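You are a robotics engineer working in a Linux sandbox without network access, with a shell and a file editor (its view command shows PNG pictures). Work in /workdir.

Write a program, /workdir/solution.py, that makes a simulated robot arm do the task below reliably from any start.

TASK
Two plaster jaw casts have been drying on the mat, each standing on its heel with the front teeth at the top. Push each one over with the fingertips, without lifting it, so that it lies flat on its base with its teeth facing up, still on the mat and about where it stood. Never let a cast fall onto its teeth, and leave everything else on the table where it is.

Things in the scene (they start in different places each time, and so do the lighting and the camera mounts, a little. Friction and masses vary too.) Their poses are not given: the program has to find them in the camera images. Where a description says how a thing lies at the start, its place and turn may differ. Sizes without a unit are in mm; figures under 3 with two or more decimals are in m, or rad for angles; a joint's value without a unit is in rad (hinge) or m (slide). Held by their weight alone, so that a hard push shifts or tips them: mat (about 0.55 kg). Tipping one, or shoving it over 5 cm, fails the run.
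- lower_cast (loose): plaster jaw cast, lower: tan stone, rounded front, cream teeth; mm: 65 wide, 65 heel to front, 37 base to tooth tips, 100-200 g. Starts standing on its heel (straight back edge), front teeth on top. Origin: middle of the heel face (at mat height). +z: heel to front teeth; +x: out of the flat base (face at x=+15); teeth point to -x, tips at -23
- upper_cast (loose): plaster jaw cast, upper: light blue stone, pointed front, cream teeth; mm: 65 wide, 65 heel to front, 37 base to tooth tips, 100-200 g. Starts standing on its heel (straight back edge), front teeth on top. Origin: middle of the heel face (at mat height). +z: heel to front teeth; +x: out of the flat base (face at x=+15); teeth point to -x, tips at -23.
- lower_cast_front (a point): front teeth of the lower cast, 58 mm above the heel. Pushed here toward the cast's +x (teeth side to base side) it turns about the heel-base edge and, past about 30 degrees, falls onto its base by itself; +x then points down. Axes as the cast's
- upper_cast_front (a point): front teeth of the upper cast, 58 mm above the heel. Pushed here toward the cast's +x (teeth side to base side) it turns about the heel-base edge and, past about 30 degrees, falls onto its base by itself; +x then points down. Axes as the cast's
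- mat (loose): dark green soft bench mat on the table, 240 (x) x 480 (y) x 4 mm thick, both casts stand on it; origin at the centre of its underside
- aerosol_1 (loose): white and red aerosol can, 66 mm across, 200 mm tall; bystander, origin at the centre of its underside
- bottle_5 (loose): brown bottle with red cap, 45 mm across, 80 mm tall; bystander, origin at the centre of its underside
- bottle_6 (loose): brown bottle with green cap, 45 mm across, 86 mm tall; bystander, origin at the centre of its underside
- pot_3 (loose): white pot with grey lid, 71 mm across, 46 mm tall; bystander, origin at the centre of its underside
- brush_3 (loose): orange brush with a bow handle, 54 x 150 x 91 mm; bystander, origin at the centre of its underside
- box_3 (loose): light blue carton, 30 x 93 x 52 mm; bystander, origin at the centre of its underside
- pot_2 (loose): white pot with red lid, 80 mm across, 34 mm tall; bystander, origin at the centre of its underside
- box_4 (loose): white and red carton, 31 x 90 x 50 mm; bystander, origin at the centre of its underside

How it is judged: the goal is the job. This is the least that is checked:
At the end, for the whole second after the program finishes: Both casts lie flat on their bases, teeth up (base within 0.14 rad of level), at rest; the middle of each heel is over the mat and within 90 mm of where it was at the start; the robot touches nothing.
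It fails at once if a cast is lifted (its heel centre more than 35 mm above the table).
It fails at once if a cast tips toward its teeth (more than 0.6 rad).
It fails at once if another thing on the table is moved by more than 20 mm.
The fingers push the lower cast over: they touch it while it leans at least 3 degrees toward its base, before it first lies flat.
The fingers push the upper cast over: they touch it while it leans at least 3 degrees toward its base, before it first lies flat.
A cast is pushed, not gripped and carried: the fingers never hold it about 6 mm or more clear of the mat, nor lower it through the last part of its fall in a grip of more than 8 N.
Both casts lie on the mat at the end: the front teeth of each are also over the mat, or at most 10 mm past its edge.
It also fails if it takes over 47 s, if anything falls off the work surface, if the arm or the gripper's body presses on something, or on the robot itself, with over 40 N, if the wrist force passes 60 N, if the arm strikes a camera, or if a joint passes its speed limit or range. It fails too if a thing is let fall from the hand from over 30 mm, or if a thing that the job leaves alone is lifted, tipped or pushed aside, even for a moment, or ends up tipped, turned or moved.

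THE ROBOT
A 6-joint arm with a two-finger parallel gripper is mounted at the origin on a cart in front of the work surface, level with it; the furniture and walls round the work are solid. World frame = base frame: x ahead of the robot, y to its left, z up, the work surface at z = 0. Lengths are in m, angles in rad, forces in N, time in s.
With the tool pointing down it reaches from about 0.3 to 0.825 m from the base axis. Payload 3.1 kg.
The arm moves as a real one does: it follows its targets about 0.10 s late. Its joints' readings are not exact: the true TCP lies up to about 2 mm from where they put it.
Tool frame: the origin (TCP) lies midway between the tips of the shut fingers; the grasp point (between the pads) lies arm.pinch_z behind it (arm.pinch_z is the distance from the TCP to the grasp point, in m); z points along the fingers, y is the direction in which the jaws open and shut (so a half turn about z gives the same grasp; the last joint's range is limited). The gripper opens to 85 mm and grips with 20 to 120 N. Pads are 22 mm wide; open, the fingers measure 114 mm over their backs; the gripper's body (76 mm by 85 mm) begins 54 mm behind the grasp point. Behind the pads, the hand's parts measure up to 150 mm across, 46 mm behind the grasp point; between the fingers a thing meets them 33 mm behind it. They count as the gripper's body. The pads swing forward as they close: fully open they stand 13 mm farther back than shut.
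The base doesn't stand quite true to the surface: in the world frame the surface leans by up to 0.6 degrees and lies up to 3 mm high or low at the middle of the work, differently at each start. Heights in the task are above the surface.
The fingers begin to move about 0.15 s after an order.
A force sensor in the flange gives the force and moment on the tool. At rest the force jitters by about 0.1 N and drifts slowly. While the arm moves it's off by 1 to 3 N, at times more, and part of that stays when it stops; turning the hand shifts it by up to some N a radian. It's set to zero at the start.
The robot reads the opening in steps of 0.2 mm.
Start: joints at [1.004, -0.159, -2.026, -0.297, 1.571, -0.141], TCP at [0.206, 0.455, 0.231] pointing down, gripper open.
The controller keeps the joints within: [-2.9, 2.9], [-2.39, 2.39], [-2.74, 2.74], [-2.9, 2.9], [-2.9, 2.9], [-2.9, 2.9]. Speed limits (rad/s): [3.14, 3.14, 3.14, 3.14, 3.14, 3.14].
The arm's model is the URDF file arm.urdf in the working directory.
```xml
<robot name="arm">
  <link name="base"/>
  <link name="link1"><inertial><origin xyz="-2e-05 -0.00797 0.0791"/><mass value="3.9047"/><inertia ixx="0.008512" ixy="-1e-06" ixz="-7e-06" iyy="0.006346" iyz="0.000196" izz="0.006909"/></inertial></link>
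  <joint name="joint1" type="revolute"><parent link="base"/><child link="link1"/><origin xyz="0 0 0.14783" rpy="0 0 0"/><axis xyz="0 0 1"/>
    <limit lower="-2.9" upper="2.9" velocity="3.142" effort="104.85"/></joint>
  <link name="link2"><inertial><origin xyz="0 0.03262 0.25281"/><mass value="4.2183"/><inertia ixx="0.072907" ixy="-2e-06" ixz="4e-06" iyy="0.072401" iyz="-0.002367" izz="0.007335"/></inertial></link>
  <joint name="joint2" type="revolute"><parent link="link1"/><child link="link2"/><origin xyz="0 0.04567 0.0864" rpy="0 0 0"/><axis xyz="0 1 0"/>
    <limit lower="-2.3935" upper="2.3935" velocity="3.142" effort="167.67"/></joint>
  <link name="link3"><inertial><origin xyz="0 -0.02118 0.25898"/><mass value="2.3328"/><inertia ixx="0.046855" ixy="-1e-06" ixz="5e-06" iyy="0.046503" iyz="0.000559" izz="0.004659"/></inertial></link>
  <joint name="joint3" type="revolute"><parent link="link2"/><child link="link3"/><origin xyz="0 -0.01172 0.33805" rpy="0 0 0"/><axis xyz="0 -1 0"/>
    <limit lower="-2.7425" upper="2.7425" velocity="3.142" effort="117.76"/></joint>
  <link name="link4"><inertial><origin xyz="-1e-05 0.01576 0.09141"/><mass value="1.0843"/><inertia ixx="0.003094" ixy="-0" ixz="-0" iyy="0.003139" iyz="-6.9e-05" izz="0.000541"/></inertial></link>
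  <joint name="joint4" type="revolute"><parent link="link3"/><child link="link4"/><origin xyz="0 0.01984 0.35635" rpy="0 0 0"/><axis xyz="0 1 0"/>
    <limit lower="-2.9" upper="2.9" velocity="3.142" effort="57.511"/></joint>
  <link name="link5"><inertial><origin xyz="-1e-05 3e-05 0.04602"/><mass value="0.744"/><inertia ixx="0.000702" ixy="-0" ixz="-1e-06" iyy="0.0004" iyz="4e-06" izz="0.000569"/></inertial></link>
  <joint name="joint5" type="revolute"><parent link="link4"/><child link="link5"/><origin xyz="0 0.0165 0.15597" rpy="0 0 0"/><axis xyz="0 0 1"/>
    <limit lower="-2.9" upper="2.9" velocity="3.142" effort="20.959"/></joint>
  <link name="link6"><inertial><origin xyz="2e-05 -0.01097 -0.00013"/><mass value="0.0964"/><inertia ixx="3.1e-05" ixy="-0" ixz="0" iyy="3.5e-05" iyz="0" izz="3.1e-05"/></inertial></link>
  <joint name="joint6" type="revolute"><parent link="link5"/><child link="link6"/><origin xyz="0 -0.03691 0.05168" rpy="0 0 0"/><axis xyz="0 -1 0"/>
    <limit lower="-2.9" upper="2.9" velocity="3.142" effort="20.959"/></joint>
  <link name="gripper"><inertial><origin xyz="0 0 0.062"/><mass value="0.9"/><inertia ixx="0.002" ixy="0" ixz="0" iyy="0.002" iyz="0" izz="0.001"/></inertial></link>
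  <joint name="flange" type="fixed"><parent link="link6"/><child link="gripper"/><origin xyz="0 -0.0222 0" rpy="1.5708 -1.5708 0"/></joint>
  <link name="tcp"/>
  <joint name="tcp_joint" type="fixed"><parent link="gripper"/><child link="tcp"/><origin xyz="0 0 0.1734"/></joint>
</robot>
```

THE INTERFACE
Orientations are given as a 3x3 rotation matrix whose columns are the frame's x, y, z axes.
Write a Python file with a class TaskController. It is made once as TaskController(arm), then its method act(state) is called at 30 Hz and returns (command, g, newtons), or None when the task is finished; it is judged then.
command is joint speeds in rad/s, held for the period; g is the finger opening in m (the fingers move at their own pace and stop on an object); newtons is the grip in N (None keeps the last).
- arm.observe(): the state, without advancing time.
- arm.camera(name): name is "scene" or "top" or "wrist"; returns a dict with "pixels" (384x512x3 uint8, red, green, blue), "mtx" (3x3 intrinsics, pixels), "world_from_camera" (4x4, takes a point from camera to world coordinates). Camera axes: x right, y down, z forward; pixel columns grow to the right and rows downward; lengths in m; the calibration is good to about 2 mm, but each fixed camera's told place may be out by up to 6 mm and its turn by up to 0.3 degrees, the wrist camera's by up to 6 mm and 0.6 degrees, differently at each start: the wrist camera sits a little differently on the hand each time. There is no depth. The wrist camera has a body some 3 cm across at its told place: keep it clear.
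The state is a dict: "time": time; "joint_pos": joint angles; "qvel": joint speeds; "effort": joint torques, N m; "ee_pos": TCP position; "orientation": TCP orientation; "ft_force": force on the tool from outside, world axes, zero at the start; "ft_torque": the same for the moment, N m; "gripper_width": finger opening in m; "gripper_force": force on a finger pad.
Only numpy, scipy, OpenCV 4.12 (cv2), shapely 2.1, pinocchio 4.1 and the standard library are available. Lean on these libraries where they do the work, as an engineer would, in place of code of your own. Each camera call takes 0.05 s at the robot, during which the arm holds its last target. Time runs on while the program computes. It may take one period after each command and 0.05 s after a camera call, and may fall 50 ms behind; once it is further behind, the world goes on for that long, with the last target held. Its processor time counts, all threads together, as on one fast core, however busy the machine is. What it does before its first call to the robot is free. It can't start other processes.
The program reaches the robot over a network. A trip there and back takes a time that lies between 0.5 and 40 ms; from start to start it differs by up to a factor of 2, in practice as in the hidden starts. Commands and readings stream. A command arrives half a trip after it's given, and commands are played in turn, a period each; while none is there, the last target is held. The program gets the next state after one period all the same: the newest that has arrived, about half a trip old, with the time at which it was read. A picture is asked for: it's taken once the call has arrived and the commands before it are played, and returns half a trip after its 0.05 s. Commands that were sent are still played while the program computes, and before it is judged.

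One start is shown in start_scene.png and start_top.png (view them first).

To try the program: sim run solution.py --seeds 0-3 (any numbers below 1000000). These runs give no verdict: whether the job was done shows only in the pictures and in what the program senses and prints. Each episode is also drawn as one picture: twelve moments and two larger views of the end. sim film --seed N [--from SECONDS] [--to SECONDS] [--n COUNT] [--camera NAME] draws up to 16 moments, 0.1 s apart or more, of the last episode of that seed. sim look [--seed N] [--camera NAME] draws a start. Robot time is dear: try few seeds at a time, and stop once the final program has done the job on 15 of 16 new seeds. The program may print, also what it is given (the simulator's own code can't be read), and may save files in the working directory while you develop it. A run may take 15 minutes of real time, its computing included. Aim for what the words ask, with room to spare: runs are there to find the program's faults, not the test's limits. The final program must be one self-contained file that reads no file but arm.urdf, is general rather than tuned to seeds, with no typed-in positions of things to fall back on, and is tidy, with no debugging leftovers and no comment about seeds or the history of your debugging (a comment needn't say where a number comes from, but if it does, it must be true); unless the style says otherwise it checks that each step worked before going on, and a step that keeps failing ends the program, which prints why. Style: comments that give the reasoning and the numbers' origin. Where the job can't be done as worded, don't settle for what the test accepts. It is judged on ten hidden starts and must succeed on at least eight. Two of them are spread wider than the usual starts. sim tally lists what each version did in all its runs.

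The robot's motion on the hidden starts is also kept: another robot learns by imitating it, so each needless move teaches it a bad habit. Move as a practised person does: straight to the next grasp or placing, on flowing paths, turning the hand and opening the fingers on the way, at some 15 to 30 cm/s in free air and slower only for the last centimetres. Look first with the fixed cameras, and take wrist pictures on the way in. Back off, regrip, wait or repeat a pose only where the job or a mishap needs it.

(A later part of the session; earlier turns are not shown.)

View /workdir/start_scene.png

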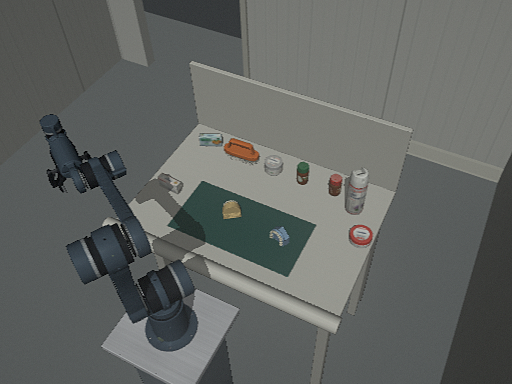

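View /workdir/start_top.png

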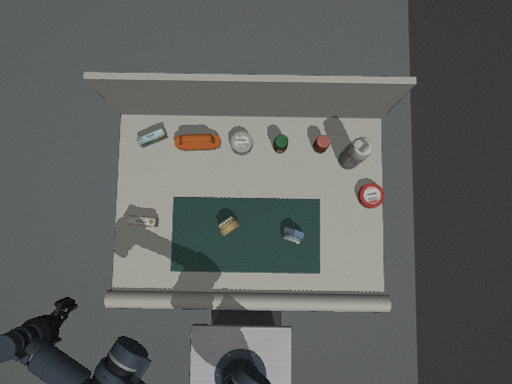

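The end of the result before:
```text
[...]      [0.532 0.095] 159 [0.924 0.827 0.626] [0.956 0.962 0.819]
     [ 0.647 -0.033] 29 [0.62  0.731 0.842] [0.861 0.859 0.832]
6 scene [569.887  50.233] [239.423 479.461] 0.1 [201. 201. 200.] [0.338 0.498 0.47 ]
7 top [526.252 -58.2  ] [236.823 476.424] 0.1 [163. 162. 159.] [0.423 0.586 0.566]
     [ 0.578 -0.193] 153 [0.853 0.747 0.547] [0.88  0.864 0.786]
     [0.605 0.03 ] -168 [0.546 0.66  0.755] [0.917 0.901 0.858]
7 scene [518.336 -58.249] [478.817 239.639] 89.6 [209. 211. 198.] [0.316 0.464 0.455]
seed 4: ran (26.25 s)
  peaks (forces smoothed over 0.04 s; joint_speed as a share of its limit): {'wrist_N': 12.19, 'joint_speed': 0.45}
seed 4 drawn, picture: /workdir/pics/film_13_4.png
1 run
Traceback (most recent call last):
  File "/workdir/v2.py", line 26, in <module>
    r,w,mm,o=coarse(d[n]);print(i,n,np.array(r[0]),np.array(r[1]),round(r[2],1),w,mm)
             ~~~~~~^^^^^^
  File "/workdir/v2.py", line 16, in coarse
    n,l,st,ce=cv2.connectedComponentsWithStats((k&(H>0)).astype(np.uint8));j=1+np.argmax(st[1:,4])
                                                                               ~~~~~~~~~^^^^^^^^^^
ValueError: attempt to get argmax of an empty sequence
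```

```bash
cd /workdir; cat > v3.py <<'E'
import cv2,numpy as np,pickle
np.set_printoptions(precision=4,suppress=True,linewidth=160)
P,L=pickle.load(open('data/tour.pkl','rb'))
for k in '01':
    im=[c['pixels'][:,:,::-1] for t,c,s in P if t[0]==k]
    cv2.imwrite(f'w{k}.png',np.vstack([np.hstack(im[i:i+3]) for i in (0,3,6)]))
for st,q in L[::25]: print(round(st['time'],2),st['joint_pos']-q,st['ft_force'],st['gripper_width'])
for i,(st,q) in enumerate(L):
    if np.linalg.norm(st['ft_force'])>4: print(st['time'],st['ee_pos'],st['ft_force'])
d=pickle.load(open('data/start8.pkl','rb'));print(d['top']['pixels'][210,250],d['top']['pixels'][250,250])
E
python3 v3.py
```

View /workdir/w0.png

View /workdir/w1.png

View /workdir/pics/film_13_4.png

```text
0.0 [-0.0006  0.0083  0.0157  0.0216  0.0031 -0.0005] [0. 0. 0.] 0.08547
0.94 [ 0.1522  0.0485  0.049  -0.019  -0.0008  0.1567] [ 0.6392  2.218  -1.3025] 0.0
1.77 [ 0.0593 -0.1134 -0.0813  0.0247 -0.0008  0.0735] [ 1.264  -0.4681 -0.2986] 0.0
2.66 [-0.0037 -0.0164 -0.0019  0.0008 -0.0051  0.0018] [-0.0537  0.4117  0.6004] 0.0
3.49 [ 0.0015 -0.0033  0.0031 -0.0056 -0.0039  0.0005] [ 0.9744  0.4469 -0.5689] 0.0
4.38 [ 0.019   0.0982  0.114  -0.0005 -0.0029  0.0206] [ 0.3268  0.0939 -0.3445] 0.0
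5.26 [-0.0102 -0.0566 -0.0493 -0.001  -0.0029 -0.0093] [ 0.6699 -0.5732  0.1886] 0.0
6.15 [-0.0108 -0.0096 -0.0054 -0.01   -0.0029 -0.0088] [ 0.181   0.0956 -0.7215] 0.0
6.98 [-0.0007 -0.0008  0.0055 -0.0078 -0.0031 -0.0008] [ 1.2644 -0.4668 -0.0848] 0.0
7.87 [-0.0008 -0.0107  0.0107  0.0068 -0.0032  0.0001] [1.7067 0.2973 0.5792] 0.0
8.75 [ 0.0007  0.0218  0.0283 -0.0037 -0.0032  0.005 ] [ 0.8152 -0.1319 -0.8312] 0.0
9.58 [ 0.0004  0.0183  0.025  -0.0066 -0.0023  0.0031] [ 1.1686 -0.6902  0.6171] 0.0
10.47 [-0.0016  0.0323 -0.0113 -0.0529 -0.0023  0.    ] [ 0.0422 -0.0327 -1.0538] 0.0
11.36 [ 0.0346 -0.0212  0.0325  0.0332 -0.0009  0.0313] [-0.5519  0.1939 -0.0995] 0.0
12.24 [-0.0344  0.0196 -0.019  -0.0475 -0.0051 -0.033 ] [ 0.8642  0.91   -0.3521] 0.0
13.07 [-0.0247  0.0085  0.0049 -0.0163 -0.0027 -0.1314] [ 0.4695  0.7939 -0.3065] 0.0
13.91 [-0.0289  0.0044 -0.0008 -0.0181 -0.0027 -0.1614] [ 0.402   3.803  -0.8092] 0.0
14.74 [-0.0067  0.0002  0.0055 -0.0078 -0.0027 -0.0039] [ 1.3207  4.6067 -0.4035] 0.0
15.62 [ 0.0262 -0.0018  0.0432  0.0306  0.0029  0.0193] [ 0.9982  5.2324 -0.0789] 0.0
16.52 [-0.0826 -0.0558 -0.0602 -0.0129 -0.0106 -0.0771] [ 1.2153  4.098  -0.0996] 0.0
17.4 [ 0.0144  0.0202  0.0335 -0.0007 -0.0027  0.0148] [3.0437 6.1051 0.3211] 0.0
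18.23 [-0.0087  0.0008  0.0082 -0.0063 -0.0029  0.0011] [ 2.375   5.2749 -0.3328] 0.0
19.12 [ 0.0166 -0.0068 -0.001  -0.0109 -0.0029  0.0182] [ 0.8853  5.1421 -1.136 ] 0.0
20.01 [-0.0019 -0.0173  0.0161  0.0162 -0.0034 -0.0001] [2.5817 4.5558 0.0105] 0.0
20.89 [-0.0088 -0.0022  0.0001 -0.0119 -0.0028 -0.0089] [2.0614 5.0358 0.4871] 0.0
21.73 [-0.0159 -0.0086 -0.0063 -0.0179 -0.0061 -0.0184] [-2.2521  4.987   9.1255] -0.0
22.61 [-0.0016  0.0079  0.0046 -0.0173 -0.0033 -0.0001] [ 1.8334  5.2966 -0.1668] 0.0
23.49 [-0.0106  0.001   0.0234  0.009  -0.0033 -0.0084] [ 1.5236  4.4757 -0.0917] 0.0
24.38 [ 0.0132  0.003  -0.014  -0.0328 -0.      0.0157] [1.4588 6.2158 0.2973] 0.0
9.0167 [ 0.5098 -0.2353  0.0644] [ 2.8898 -1.3991  3.2514]
9.05 [ 0.5077 -0.2348  0.0652] [ 1.8654 -1.2342  5.0471]
9.0833 [ 0.5055 -0.2343  0.066 ] [ 3.1137 -1.4191  6.5889]
9.1167 [ 0.5033 -0.2338  0.0668] [ 3.3725 -2.1158  7.6884]
9.15 [ 0.501  -0.2332  0.0675] [ 3.3171 -1.0615  8.2234]
9.1833 [ 0.4988 -0.2326  0.0682] [ 1.7817 -1.4403  8.274 ]
9.2167 [ 0.4965 -0.2318  0.0688] [ 2.7574 -2.256   8.6921]
9.25 [ 0.4941 -0.2311  0.0694] [ 2.3084 -3.1381  7.8025]
9.2833 [ 0.4918 -0.2304  0.0698] [ 2.038  -3.4716  7.109 ]
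9.3167 [ 0.4894 -0.2296  0.0702] [ 1.2409 -2.8492  7.7593]
9.35 [ 0.487  -0.2288  0.0705] [ 0.4176 -3.109   8.4209]
9.3833 [ 0.4846 -0.228   0.0708] [ 0.3423 -2.9657  7.5067]
9.4167 [ 0.4822 -0.2271  0.071 ] [-0.0166 -2.3666  6.5759]
13.675 [ 0.4792 -0.1495  0.1346] [-1.3886  3.8655  0.2057]
13.975 [ 0.4879 -0.1225  0.1425] [-0.0987  4.8098  0.9221]
14.0083 [ 0.4888 -0.1197  0.1434] [-0.1696  4.8266  1.2378]
14.0417 [ 0.4897 -0.117   0.1442] [0.8282 5.7316 0.0996]
14.075 [ 0.4906 -0.1143  0.145 ] [ 1.826   5.5374 -0.7102]
14.1083 [ 0.4914 -0.1117  0.1457] [ 1.8391  5.3679 -0.9209]
14.1417 [ 0.4922 -0.1092  0.1465] [ 1.5402  5.1796 -0.1025]
14.175 [ 0.493  -0.1067  0.1472] [1.5825 4.8074 0.1117]
14.2083 [ 0.4938 -0.1044  0.1479] [0.9841 4.351  0.3428]
14.2417 [ 0.4945 -0.1021  0.1486] [ 1.071   4.1204 -0.3847]
14.275 [ 0.4952 -0.0999  0.1492] [ 0.4766  4.2217 -0.4986]
14.3083 [ 0.4959 -0.0978  0.1498] [ 0.7503  5.374  -0.8458]
14.3417 [ 0.4965 -0.0959  0.1504] [ 0.1686  4.0918 -0.8895]
14.375 [ 0.4971 -0.094   0.151 ] [1.0931 4.5315 0.3219]
14.4083 [ 0.4976 -0.0923  0.1515] [ 2.1351  4.2161 -0.0847]
14.4417 [ 0.4982 -0.0907  0.1519] [2.0584 3.7539 0.5814]
14.475 [ 0.4986 -0.0893  0.1524] [1.407  3.966  1.2372]
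14.5083 [ 0.4991 -0.0879  0.1527] [1.796  4.0427 0.937 ]
14.5417 [ 0.4994 -0.0867  0.1531] [0.89   4.5961 0.41  ]
14.575 [ 0.4998 -0.0857  0.1534] [1.5509 4.7456 0.4007]
14.6083 [ 0.5001 -0.0848  0.1537] [1.8581 4.4873 0.4244]
14.6417 [ 0.5003 -0.0841  0.1539] [ 1.5728  5.3554 -0.0807]
14.675 [ 0.5005 -0.0835  0.154 ] [ 1.322   5.4624 -0.1654]
14.7083 [ 0.5006 -0.083   0.1542] [ 1.3743  5.2204 -0.3925]
14.7417 [ 0.5008 -0.0826  0.1543] [ 1.3207  4.6067 -0.4035]
14.775 [ 0.5009 -0.0823  0.1544] [1.8169 4.2229 0.0201]
14.8083 [ 0.501  -0.082   0.1545] [1.5643 4.3956 0.1155]
14.8417 [ 0.5011 -0.0817  0.1546] [1.7974 4.8495 0.2395]
14.875 [ 0.5012 -0.0815  0.1547] [ 1.7702  4.7222 -0.4914]
14.9583 [ 0.5013 -0.081   0.1548] [ 1.6219  4.3542 -0.1128]
14.9917 [ 0.5013 -0.0809  0.1548] [ 1.6472  4.8114 -0.1747]
15.025 [ 0.5014 -0.0809  0.1549] [ 2.0206  4.2282 -0.3893]
15.0583 [ 0.5014 -0.0809  0.1551] [ 1.4982  4.2515 -0.4317]
15.0917 [ 0.5014 -0.0809  0.1554] [2.2928 3.8282 0.0091]
15.125 [ 0.501  -0.0809  0.1551] [2.6961 4.9977 0.6355]
15.1583 [ 0.4997 -0.081   0.1536] [ 2.4493  4.9999 -0.3067]
15.1917 [ 0.4976 -0.0812  0.1513] [ 2.6568  5.2257 -0.1294]
15.225 [ 0.4952 -0.0814  0.1485] [2.2591 5.3075 0.0132]
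15.2583 [ 0.4926 -0.0819  0.1455] [2.8799 4.8307 0.7306]
15.2917 [ 0.4898 -0.0826  0.1424] [1.9502 5.5002 0.8055]
15.325 [ 0.487  -0.0835  0.1393] [ 2.6645  5.5631 -0.2997]
15.3583 [ 0.4844 -0.0844  0.1362] [2.6788 4.7485 0.2167]
15.3917 [ 0.4812 -0.0864  0.133 ] [2.7523 4.3981 0.6063]
15.425 [ 0.478  -0.0882  0.1297] [2.0668 5.73   0.8845]
15.4583 [ 0.4748 -0.0901  0.1264] [1.0765 5.7421 0.6701]
15.4917 [ 0.4716 -0.092   0.123 ] [1.955  5.7609 0.1634]
15.525 [ 0.4684 -0.0938  0.1197] [1.7984 4.6337 0.3255]
15.5583 [ 0.4653 -0.0956  0.1165] [ 1.6145  4.5826 -0.1292]
15.5917 [ 0.4622 -0.0973  0.1134] [1.9817 5.4516 0.2241]
15.625 [ 0.4593 -0.0989  0.1104] [ 0.9982  5.2324 -0.0789]
15.6583 [ 0.4566 -0.1004  0.1077] [ 1.644   4.5393 -0.6154]
15.6917 [ 0.4541 -0.1019  0.1053] [0.8782 5.9035 0.664 ]
15.725 [ 0.4518 -0.1037  0.1032] [1.9123 4.6792 0.2725]
15.7583 [ 0.4496 -0.1054  0.1013] [ 2.1218  5.3759 -0.1317]
15.7917 [ 0.4478 -0.1069  0.0997] [1.0559 5.0477 0.4239]
15.825 [ 0.4463 -0.1083  0.0985] [ 1.0624  5.1217 -0.5069]
15.8583 [ 0.4451 -0.1096  0.0976] [1.5875 4.5931 0.1729]
15.8917 [ 0.4444 -0.1107  0.0971] [ 1.8947  4.6759 -0.1478]
15.925 [ 0.4439 -0.1117  0.0969] [ 2.1697  4.7919 -0.0633]
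15.9583 [ 0.4437 -0.1126  0.0969] [ 2.0132  5.5437 -0.4594]
15.9917 [ 0.4435 -0.1133  0.0969] [ 1.5788  5.4061 -0.5799]
16.025 [ 0.4433 -0.1137  0.0968] [ 1.4939  5.035  -0.4063]
16.1167 [ 0.443  -0.1139  0.0963] [ 2.1567  5.6469 -0.192 ]
16.15 [ 0.4429 -0.1139  0.096 ] [1.2891 5.3049 0.5511]
16.1833 [ 0.4428 -0.1139  0.0956] [1.1378 5.4278 0.5612]
16.2167 [ 0.4426 -0.1135  0.0946] [1.3809 4.5101 0.2444]
16.25 [ 0.4423 -0.1122  0.0929] [-0.3929  4.5324 -0.4953]
16.2833 [ 0.444  -0.1079  0.0917] [ 0.518   5.5273 -1.1494]
16.35 [ 0.4509 -0.0982  0.0916] [ 0.32    4.3928 -0.9987]
16.3833 [ 0.4555 -0.0921  0.0917] [ 0.4817  4.6265 -0.5247]
16.4167 [ 0.4605 -0.0853  0.0918] [0.8532 4.9222 0.2731]
16.45 [ 0.4658 -0.0779  0.0918] [1.386  5.0003 0.0376]
16.4833 [ 0.4716 -0.0699  0.0918] [0.0829 4.8131 1.277 ]
16.5167 [ 0.4777 -0.0617  0.0919] [ 1.2153  4.098  -0.0996]
16.6167 [ 0.4976 -0.0353  0.0927] [ 3.182   3.0012 -1.3413]
16.65 [ 0.5044 -0.0264  0.093 ] [ 3.3955  4.5778 -0.2748]
16.6833 [ 0.511  -0.0175  0.0932] [2.8622 3.6718 0.388 ]
16.7167 [ 0.5172 -0.0087  0.0931] [ 2.2296  5.0177 -1.5174]
16.75 [ 0.5231 -0.0002  0.093 ] [ 2.0111  4.785  -0.5302]
16.7833 [0.5288 0.008  0.093 ] [1.8087 4.4182 0.4069]
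16.8167 [0.5342 0.016  0.0929] [1.2194 5.1781 1.1366]
16.85 [0.5391 0.0236 0.0929] [1.6296 5.815  0.4435]
16.8833 [0.5435 0.031  0.0929] [1.5522 6.4266 0.1427]
16.9167 [0.5473 0.038  0.0929] [3.0622 4.8824 0.2006]
16.95 [0.5504 0.0448 0.0928] [2.1626 6.2092 0.7287]
16.9833 [0.5529 0.05   0.0928] [1.7741 4.5477 0.718 ]
17.0167 [0.5547 0.0518 0.0928] [ 3.1256  4.5109 -0.1588]
17.05 [0.5559 0.0529 0.0929] [2.5859 5.8771 0.2964]
17.0833 [0.5566 0.0539 0.0931] [1.8538 5.9806 0.0882]
17.1167 [0.557  0.0539 0.0934] [0.7434 5.7287 0.2445]
17.15 [0.5573 0.0536 0.0936] [1.4086 4.7818 0.0423]
17.1833 [0.5575 0.0535 0.0938] [1.0621 5.2895 0.0345]
17.2667 [0.5579 0.0536 0.0942] [ 1.1287  4.5833 -0.3237]
17.3 [0.5579 0.0535 0.0943] [ 1.5955  5.0022 -0.0111]
17.3333 [0.5579 0.0536 0.0942] [ 1.2621  5.2226 -0.2751]
17.3667 [0.5579 0.0536 0.0942] [ 1.3556  5.3483 -0.2512]
17.4 [0.5578 0.053  0.0942] [3.0437 6.1051 0.3211]
17.4333 [0.5568 0.0513 0.0941] [2.0686 5.1996 0.092 ]
17.4667 [0.5548 0.0494 0.0936] [3.2124 4.8488 0.0113]
17.5 [0.5521 0.0472 0.0928] [2.5282 6.3392 0.1407]
17.5333 [0.5494 0.0445 0.0923] [1.5522 7.0252 0.2267]
17.5667 [0.5467 0.0415 0.0923] [1.8735 6.1591 0.388 ]
17.6 [0.5438 0.0383 0.0923] [2.4561 5.3753 0.2838]
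17.6333 [0.5407 0.035  0.0923] [2.0704 4.2939 0.0013]
17.6667 [0.5374 0.0315 0.0922] [ 3.2216  5.7201 -0.4502]
17.7 [0.534 0.028 0.092] [2.6267 6.1921 0.0478]
17.7333 [0.5305 0.0243 0.0918] [2.9924 5.0326 0.3839]
17.7667 [0.527  0.0207 0.0916] [3.3147 5.2002 0.2895]
17.8 [0.5235 0.017  0.0914] [1.978  5.3859 1.1942]
17.8333 [0.5201 0.0135 0.0911] [1.3291 4.6243 0.8417]
17.8667 [0.5167 0.0099 0.0909] [1.955  5.372  0.0848]
17.9 [0.5134 0.0065 0.0907] [ 1.5854  6.5891 -1.0095]
17.9333 [0.5102 0.0033 0.0905] [1.9068 6.1959 0.1393]
17.9667 [0.5073 0.0003 0.0903] [1.93   5.4687 0.3338]
18.0 [ 0.5045 -0.0026  0.0901] [ 2.0199  5.6594 -0.6998]
18.0333 [ 0.502  -0.0053  0.09  ] [1.7354 4.9046 0.681 ]
18.0667 [ 0.4998 -0.0077  0.0899] [1.9104 5.3749 0.2793]
18.1 [ 0.498  -0.0099  0.0898] [1.9512 4.695  0.1752]
18.1333 [ 0.4965 -0.0119  0.0897] [1.9712 5.2897 0.3358]
18.1667 [ 0.4955 -0.0137  0.0897] [ 2.222   5.0796 -0.1186]
18.2 [ 0.4949 -0.0152  0.0897] [ 1.9101  4.6102 -0.2183]
18.2333 [ 0.4946 -0.0165  0.0897] [ 2.375   5.2749 -0.3328]
18.2667 [ 0.4943 -0.018   0.0897] [ 2.0101  4.1531 -0.8729]
18.3 [ 0.4943 -0.017   0.0897] [ 0.8504  4.4578 -1.5783]
18.3333 [ 0.4943 -0.0165  0.0897] [ 2.541   4.4794 -0.8522]
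18.4167 [ 0.4942 -0.0165  0.0897] [ 2.2931  4.6795 -0.0885]
18.45 [ 0.4942 -0.0164  0.0897] [ 1.7837  4.9955 -0.0729]
18.4833 [ 0.4943 -0.0163  0.0897] [ 2.4641  5.2727 -0.4871]
18.5167 [ 0.4943 -0.0164  0.0897] [ 2.0745  4.4778 -0.1965]
18.55 [ 0.4943 -0.0164  0.0897] [ 2.1712  4.9891 -0.1721]
18.5833 [ 0.4943 -0.0165  0.0897] [ 2.0149  4.9213 -0.1411]
18.6167 [ 0.4942 -0.0169  0.0897] [ 1.9808  5.1402 -0.3955]
18.65 [ 0.4942 -0.0174  0.0897] [1.5653 5.0728 0.0692]
18.6833 [ 0.4942 -0.0181  0.0897] [ 0.937   6.4427 -0.2725]
18.7167 [ 0.4942 -0.0211  0.0897] [ 1.8596  7.5161 -0.278 ]
18.75 [ 0.494  -0.0255  0.0897] [1.5005 5.1751 0.9254]
18.7833 [ 0.4939 -0.0294  0.0894] [ 1.0549  5.2445 -1.2586]
18.8167 [ 0.4942 -0.0334  0.0893] [ 1.1079  6.1305 -1.0492]
18.85 [ 0.4947 -0.0376  0.0895] [ 1.7752  5.5271 -1.0921]
18.8833 [ 0.4953 -0.042   0.0898] [1.0368 4.1977 0.5106]
18.9167 [ 0.4959 -0.0465  0.0899] [ 1.2532  5.3528 -0.2422]
18.95 [ 0.4964 -0.0508  0.09  ] [ 2.0683  4.9051 -0.1054]
18.9833 [ 0.4969 -0.0551  0.0901] [1.9079 4.7855 0.079 ]
19.0167 [ 0.4973 -0.0592  0.0901] [ 1.9469  5.4015 -0.0843]
19.05 [ 0.4977 -0.0632  0.0901] [ 1.7574  5.3033 -0.2494]
19.0833 [ 0.498  -0.067   0.0902] [ 2.1261  5.0173 -0.3625]
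19.1167 [ 0.4984 -0.0706  0.0902] [ 0.8853  5.1421 -1.136 ]
19.15 [ 0.4986 -0.074   0.0902] [2.3438 5.5471 0.1659]
19.1833 [ 0.4988 -0.0773  0.0903] [ 1.8205  5.9852 -0.4085]
19.2167 [ 0.499  -0.0804  0.0903] [1.4366 5.0588 0.0992]
19.25 [ 0.499  -0.0834  0.0903] [ 1.4157  5.5682 -0.0751]
19.2833 [ 0.4989 -0.0861  0.0903] [ 1.8282  5.0504 -0.2369]
19.3167 [ 0.4983 -0.0892  0.0902] [3.1053 3.8419 0.3593]
19.35 [ 0.4986 -0.0882  0.09  ] [1.825  5.9024 0.6577]
19.3833 [ 0.4987 -0.0875  0.0899] [1.497  4.986  0.4791]
19.4167 [ 0.4988 -0.0871  0.0899] [ 1.2623  5.3271 -0.0539]
19.45 [ 0.4988 -0.0868  0.0898] [1.1609 5.3665 0.0465]
19.4833 [ 0.4988 -0.0868  0.0898] [1.773  5.0825 0.3026]
19.575 [ 0.4988 -0.0866  0.0898] [1.5518 5.7511 0.4321]
19.6083 [ 0.4988 -0.0866  0.0898] [1.8088 5.1684 0.1561]
19.6417 [ 0.4988 -0.0866  0.0897] [1.7559 5.204  0.131 ]
19.675 [ 0.4988 -0.0863  0.0894] [2.0327 5.0319 0.9433]
19.7083 [ 0.4986 -0.0859  0.0886] [1.5722 5.3971 0.3645]
19.7417 [ 0.4984 -0.0857  0.0878] [ 1.0186  4.9119 -0.41  ]
19.775 [ 0.4986 -0.0855  0.087 ] [ 0.9961  5.1237 -0.2581]
19.8083 [ 0.4993 -0.0855  0.0866] [1.107  5.7884 0.2882]
19.8417 [ 0.5    -0.0855  0.0861] [1.5716 4.9388 0.6593]
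19.875 [ 0.5006 -0.0856  0.0854] [1.545  5.2343 0.2918]
19.9083 [ 0.5012 -0.0856  0.0845] [1.7016 5.3197 0.6291]
19.9417 [ 0.5015 -0.0857  0.0833] [1.9124 5.582  0.8488]
19.975 [ 0.5014 -0.0855  0.0815] [2.0409 5.0001 0.6738]
20.0083 [ 0.501  -0.0853  0.0794] [2.5817 4.5558 0.0105]
20.0417 [ 0.5007 -0.0852  0.0773] [ 2.5269  4.717  -0.1809]
20.075 [ 0.5005 -0.0851  0.0753] [1.7709 4.8245 0.702 ]
20.1083 [ 0.5003 -0.085   0.0734] [ 1.9396  5.6106 -0.0208]
20.1417 [ 0.5001 -0.0849  0.0715] [2.0916 6.1423 0.5701]
20.175 [ 0.4999 -0.0848  0.0697] [2.3016 5.2388 0.9374]
20.2083 [ 0.4998 -0.0848  0.0679] [1.9038 5.3234 0.7824]
20.2417 [ 0.4997 -0.0847  0.0663] [1.6732 5.4611 0.1954]
20.275 [ 0.4996 -0.0847  0.0648] [1.8737 5.2082 0.8537]
20.3083 [ 0.4995 -0.0847  0.0634] [2.1058 4.776  0.3906]
20.3417 [ 0.4995 -0.0847  0.0621] [1.522  4.872  0.6448]
20.375 [ 0.4994 -0.0846  0.061 ] [ 2.0358  4.8417 -0.0215]
20.4083 [ 0.4994 -0.0846  0.0601] [2.3894 5.5433 0.3085]
20.4417 [ 0.4993 -0.0846  0.0594] [2.3515 5.8824 0.2622]
20.475 [ 0.4993 -0.0846  0.0589] [2.1634 5.7727 0.3158]
20.5083 [ 0.4993 -0.0846  0.0587] [2.0222 5.612  0.3468]
20.5417 [ 0.4994 -0.0845  0.0586] [1.7743 5.1316 0.4097]
20.575 [ 0.4994 -0.0845  0.0586] [2.0153 5.4529 0.876 ]
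20.6083 [ 0.4995 -0.0845  0.0586] [1.7878 5.3489 0.5964]
20.6417 [ 0.4995 -0.0845  0.0586] [2.1319 5.4845 0.5577]
20.725 [ 0.4994 -0.0845  0.0586] [1.9001 5.3018 0.4481]
20.7583 [ 0.4994 -0.0845  0.0586] [1.885  5.6072 0.3408]
20.7917 [ 0.4994 -0.0845  0.0586] [1.5442 5.3117 0.3564]
20.825 [ 0.4994 -0.0844  0.0586] [2.0997 5.079  0.5507]
20.8583 [ 0.4995 -0.0841  0.0586] [2.0524 5.3494 0.6226]
20.8917 [ 0.4995 -0.0837  0.0584] [2.0614 5.0358 0.4871]
20.925 [ 0.4995 -0.0831  0.0581] [1.3379 4.7099 0.0058]
20.9583 [ 0.4995 -0.0823  0.0578] [1.3473 5.215  0.5399]
20.9917 [ 0.4996 -0.0814  0.0576] [ 0.9898  5.1026 -0.0035]
21.025 [ 0.5001 -0.0804  0.0576] [ 0.2813  5.112  -0.1105]
21.0583 [ 0.5011 -0.0793  0.0579] [ 0.882   4.8203 -0.1486]
21.0917 [ 0.5023 -0.078   0.0585] [1.077  4.9769 0.1204]
21.125 [ 0.5035 -0.0766  0.059 ] [0.5915 5.239  0.1839]
21.1583 [ 0.5047 -0.0751  0.0595] [0.982  4.6756 0.5263]
21.1917 [ 0.506  -0.0735  0.06  ] [ 1.3806  5.2171 -0.1521]
21.225 [ 0.5074 -0.0719  0.0605] [1.9115 4.7297 0.0041]
21.2583 [ 0.5087 -0.0701  0.061 ] [ 1.0254  5.4155 -0.0651]
21.2917 [ 0.5101 -0.0683  0.0615] [1.0171 4.5209 0.732 ]
21.325 [ 0.5115 -0.0665  0.0619] [ 1.8384  4.632  -0.1464]
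21.3583 [ 0.5129 -0.0646  0.0624] [ 0.9065  5.6461 -0.3562]
21.3917 [ 0.5142 -0.063   0.0629] [1.1149 4.9739 0.3183]
21.425 [ 0.5154 -0.0617  0.0634] [1.0343 4.5245 0.3089]
21.4583 [ 0.517  -0.0597  0.0639] [1.581  5.3179 0.8924]
21.4917 [ 0.5186 -0.058   0.0647] [-3.3326  4.3723  5.9393]
21.525 [ 0.5205 -0.0561  0.0658] [-4.1643  4.0853  8.0453]
21.5583 [ 0.5223 -0.0541  0.0667] [-5.9155  4.5528 11.076 ]
21.5917 [ 0.524  -0.0521  0.0675] [-5.2609  4.5307 12.0165]
21.625 [ 0.5257 -0.05    0.0683] [-4.0016  4.4297 11.5901]
21.6583 [ 0.5273 -0.0479  0.0689] [-3.3379  5.5082 11.1217]
21.6917 [ 0.5289 -0.0456  0.0694] [-2.7958  4.863  10.5491]
21.725 [ 0.5303 -0.0434  0.0698] [-2.2521  4.987   9.1255]
21.7583 [ 0.5316 -0.0413  0.0701] [-1.5133  5.0698  7.6864]
21.7917 [ 0.5329 -0.0393  0.0704] [0.1547 5.2123 6.6669]
21.825 [ 0.534  -0.0373  0.0705] [0.8074 5.1878 4.5511]
21.8583 [ 0.5351 -0.0354  0.0706] [0.894  5.7336 2.669 ]
21.8917 [ 0.5361 -0.0336  0.0706] [1.6643 4.9058 1.9255]
21.925 [ 0.537  -0.0319  0.0705] [1.3268 4.8083 1.7921]
21.9583 [ 0.5378 -0.03    0.0704] [1.5793 5.1577 0.7466]
21.9917 [ 0.5384 -0.0283  0.0702] [1.5593 5.5371 0.2864]
22.025 [ 0.5392 -0.0268  0.0702] [1.7596 6.2309 0.2017]
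22.0583 [ 0.5402 -0.0254  0.0705] [ 1.9733  5.652  -0.0465]
22.0917 [ 0.5412 -0.0241  0.0709] [ 1.9545  4.8126 -0.1639]
22.125 [ 0.5421 -0.023   0.0712] [ 1.6176  4.8701 -0.241 ]
22.1583 [ 0.5429 -0.0219  0.0715] [ 1.9546  4.8401 -0.1066]
22.1917 [ 0.5435 -0.021   0.0718] [ 2.0711  5.4744 -0.092 ]
22.225 [ 0.5441 -0.0203  0.072 ] [ 2.2413  5.5263 -0.1871]
22.2583 [ 0.5446 -0.0196  0.0721] [ 2.3235  5.6963 -0.0963]
22.2917 [ 0.5449 -0.0191  0.0723] [ 2.0856  5.007  -0.197 ]
22.325 [ 0.5452 -0.0188  0.0724] [ 1.7214  5.4988 -0.1552]
22.3583 [ 0.5454 -0.0186  0.0725] [1.9461 5.4021 0.0441]
22.3917 [ 0.5454 -0.0186  0.0725] [1.7879 5.2725 0.142 ]
22.425 [ 0.5454 -0.0185  0.0725] [ 1.7601  5.2127 -0.1687]
22.4583 [ 0.5454 -0.0185  0.0725] [ 1.4793  5.453  -0.0413]
22.4917 [ 0.5455 -0.0185  0.0725] [1.4723 5.3785 0.3024]
22.575 [ 0.5455 -0.0185  0.0725] [1.5658 5.345  0.1113]
22.6083 [ 0.5455 -0.0185  0.0726] [ 1.8334  5.2966 -0.1668]
22.6417 [ 0.5453 -0.0185  0.0724] [1.5523 5.5296 0.0429]
22.675 [ 0.545  -0.0184  0.0721] [ 2.2465  5.0939 -0.1278]
22.7083 [ 0.5442 -0.0183  0.0719] [ 2.0963  4.6008 -0.8152]
22.7417 [ 0.5437 -0.0182  0.0728] [ 1.1173  5.1058 -1.0806]
22.775 [ 0.5437 -0.0182  0.0751] [ 1.2317  5.967  -0.1576]
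22.8083 [ 0.544  -0.0183  0.0783] [ 0.6256  5.3107 -0.1382]
22.8417 [ 0.5444 -0.0183  0.082 ] [ 1.5172  5.2282 -0.7354]
22.875 [ 0.5448 -0.0183  0.0859] [ 2.3115  4.1905 -0.2093]
22.9083 [ 0.545  -0.0184  0.0897] [ 2.5986  4.8148 -0.1181]
22.9417 [ 0.5451 -0.0185  0.0934] [ 2.2238  4.2986 -0.9948]
22.975 [ 0.5452 -0.0184  0.0969] [ 1.8814  4.8436 -0.1769]
23.0083 [ 0.5452 -0.0184  0.1004] [ 1.6512  5.7541 -0.2752]
23.0417 [ 0.5453 -0.0185  0.1036] [1.9006 5.6929 0.2963]
23.075 [ 0.5453 -0.0184  0.1066] [ 1.2426  4.9288 -0.2463]
23.1083 [ 0.5454 -0.0185  0.1092] [ 1.4132  5.3126 -0.034 ]
23.1417 [ 0.5455 -0.0185  0.1114] [ 1.3377  5.2433 -0.1371]
23.175 [ 0.5456 -0.0185  0.113 ] [1.8075 5.0702 0.0287]
23.2083 [ 0.5456 -0.0185  0.114 ] [1.566  5.517  0.5739]
23.2417 [ 0.5455 -0.0185  0.1143] [1.653  4.8578 0.6292]
23.275 [ 0.5453 -0.0185  0.1143] [1.635  5.0486 0.1083]
23.3083 [ 0.5451 -0.0184  0.1142] [ 1.5443  5.2907 -0.126 ]
23.3417 [ 0.5451 -0.0185  0.1143] [1.3854 4.8629 0.0026]
23.425 [ 0.5452 -0.0184  0.1144] [1.4401 4.8304 0.0977]
23.4583 [ 0.5452 -0.0185  0.1144] [1.2699 4.5875 0.114 ]
23.4917 [ 0.5452 -0.0182  0.1145] [ 1.5236  4.4757 -0.0917]
23.525 [ 0.5452 -0.0174  0.1146] [ 1.5138  4.5259 -0.0987]
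23.5583 [ 0.5453 -0.0162  0.1146] [2.5432 4.67   0.4348]
23.5917 [ 0.5446 -0.0143  0.1139] [2.2039 4.261  0.7025]
23.625 [ 0.543  -0.0117  0.1119] [1.9687 4.4449 1.0732]
23.6583 [ 0.5408 -0.0086  0.1092] [1.2742 3.8435 0.5646]
23.6917 [ 0.5383 -0.0052  0.1062] [2.1193 4.2019 0.1071]
23.725 [ 0.5358 -0.0015  0.1033] [2.614  4.3076 0.7117]
23.7583 [0.5333 0.0022 0.1005] [1.6722 4.6187 0.0462]
23.7917 [0.5309 0.006  0.0979] [2.2713 4.2907 0.2679]
23.825 [0.5287 0.0097 0.0955] [2.7546 4.8944 0.851 ]
23.8583 [0.5265 0.0133 0.0933] [ 2.2262  5.1712 -0.229 ]
23.8917 [0.5246 0.0167 0.0913] [1.4737 5.0013 0.517 ]
23.925 [0.5228 0.02   0.0894] [ 1.7092  4.096  -0.4717]
23.9583 [0.5211 0.0231 0.0873] [ 1.781   4.0841 -0.4243]
23.9917 [0.5194 0.0261 0.0852] [ 1.5976  5.1249 -0.6246]
24.025 [0.5181 0.0289 0.0836] [ 2.3036  5.8644 -0.1686]
24.0583 [0.5173 0.0315 0.0825] [2.3085 5.6964 0.2783]
24.0917 [0.5171 0.0334 0.082 ] [1.6718 5.1104 0.7508]
24.125 [0.5171 0.0321 0.0817] [2.0746 4.9402 0.3367]
24.1583 [0.5171 0.0312 0.0815] [2.2768 4.9769 0.2087]
24.1917 [0.5171 0.0303 0.0813] [2.3345 5.1836 0.255 ]
24.2833 [0.5169 0.0285 0.0806] [1.6758 5.3434 0.1701]
24.3167 [0.5168 0.0282 0.0805] [1.7726 5.6083 0.2566]
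24.35 [0.5168 0.0279 0.0805] [ 1.7502  5.655  -0.279 ]
24.3833 [0.5169 0.0273 0.0805] [1.4588 6.2158 0.2973]
24.4167 [0.5166 0.0266 0.0803] [ 1.0288  5.6712 -0.2631]
24.45 [0.5167 0.0259 0.0802] [ 1.1455  5.9479 -1.5863]
24.4833 [0.5177 0.0249 0.0813] [ 1.4019  6.208  -2.0349]
24.5167 [0.5199 0.0221 0.0833] [ 1.003   8.5654 -0.9796]
24.55 [0.5223 0.0174 0.0856] [ 1.7794  5.523  -0.7981]
24.5833 [0.5248 0.013  0.0883] [ 0.8879  6.8745 -1.4768]
24.6167 [0.5275 0.0088 0.0914] [ 1.3068  5.6635 -0.7611]
24.65 [0.5302 0.0048 0.0944] [ 1.8908  6.3025 -0.2474]
24.6833 [0.5327 0.0009 0.0973] [ 2.0598  6.3361 -0.8658]
24.7167 [ 0.535  -0.0027  0.1001] [2.0467 5.7926 0.7855]
24.75 [ 0.5371 -0.0062  0.1027] [ 2.7861  5.4977 -0.8305]
24.7833 [ 0.5392 -0.0096  0.1053] [ 2.2169  5.0723 -0.0388]
24.8167 [ 0.541  -0.013   0.1077] [2.0077 4.6801 0.3709]
[ 92 121 108] [180 183 185]
```

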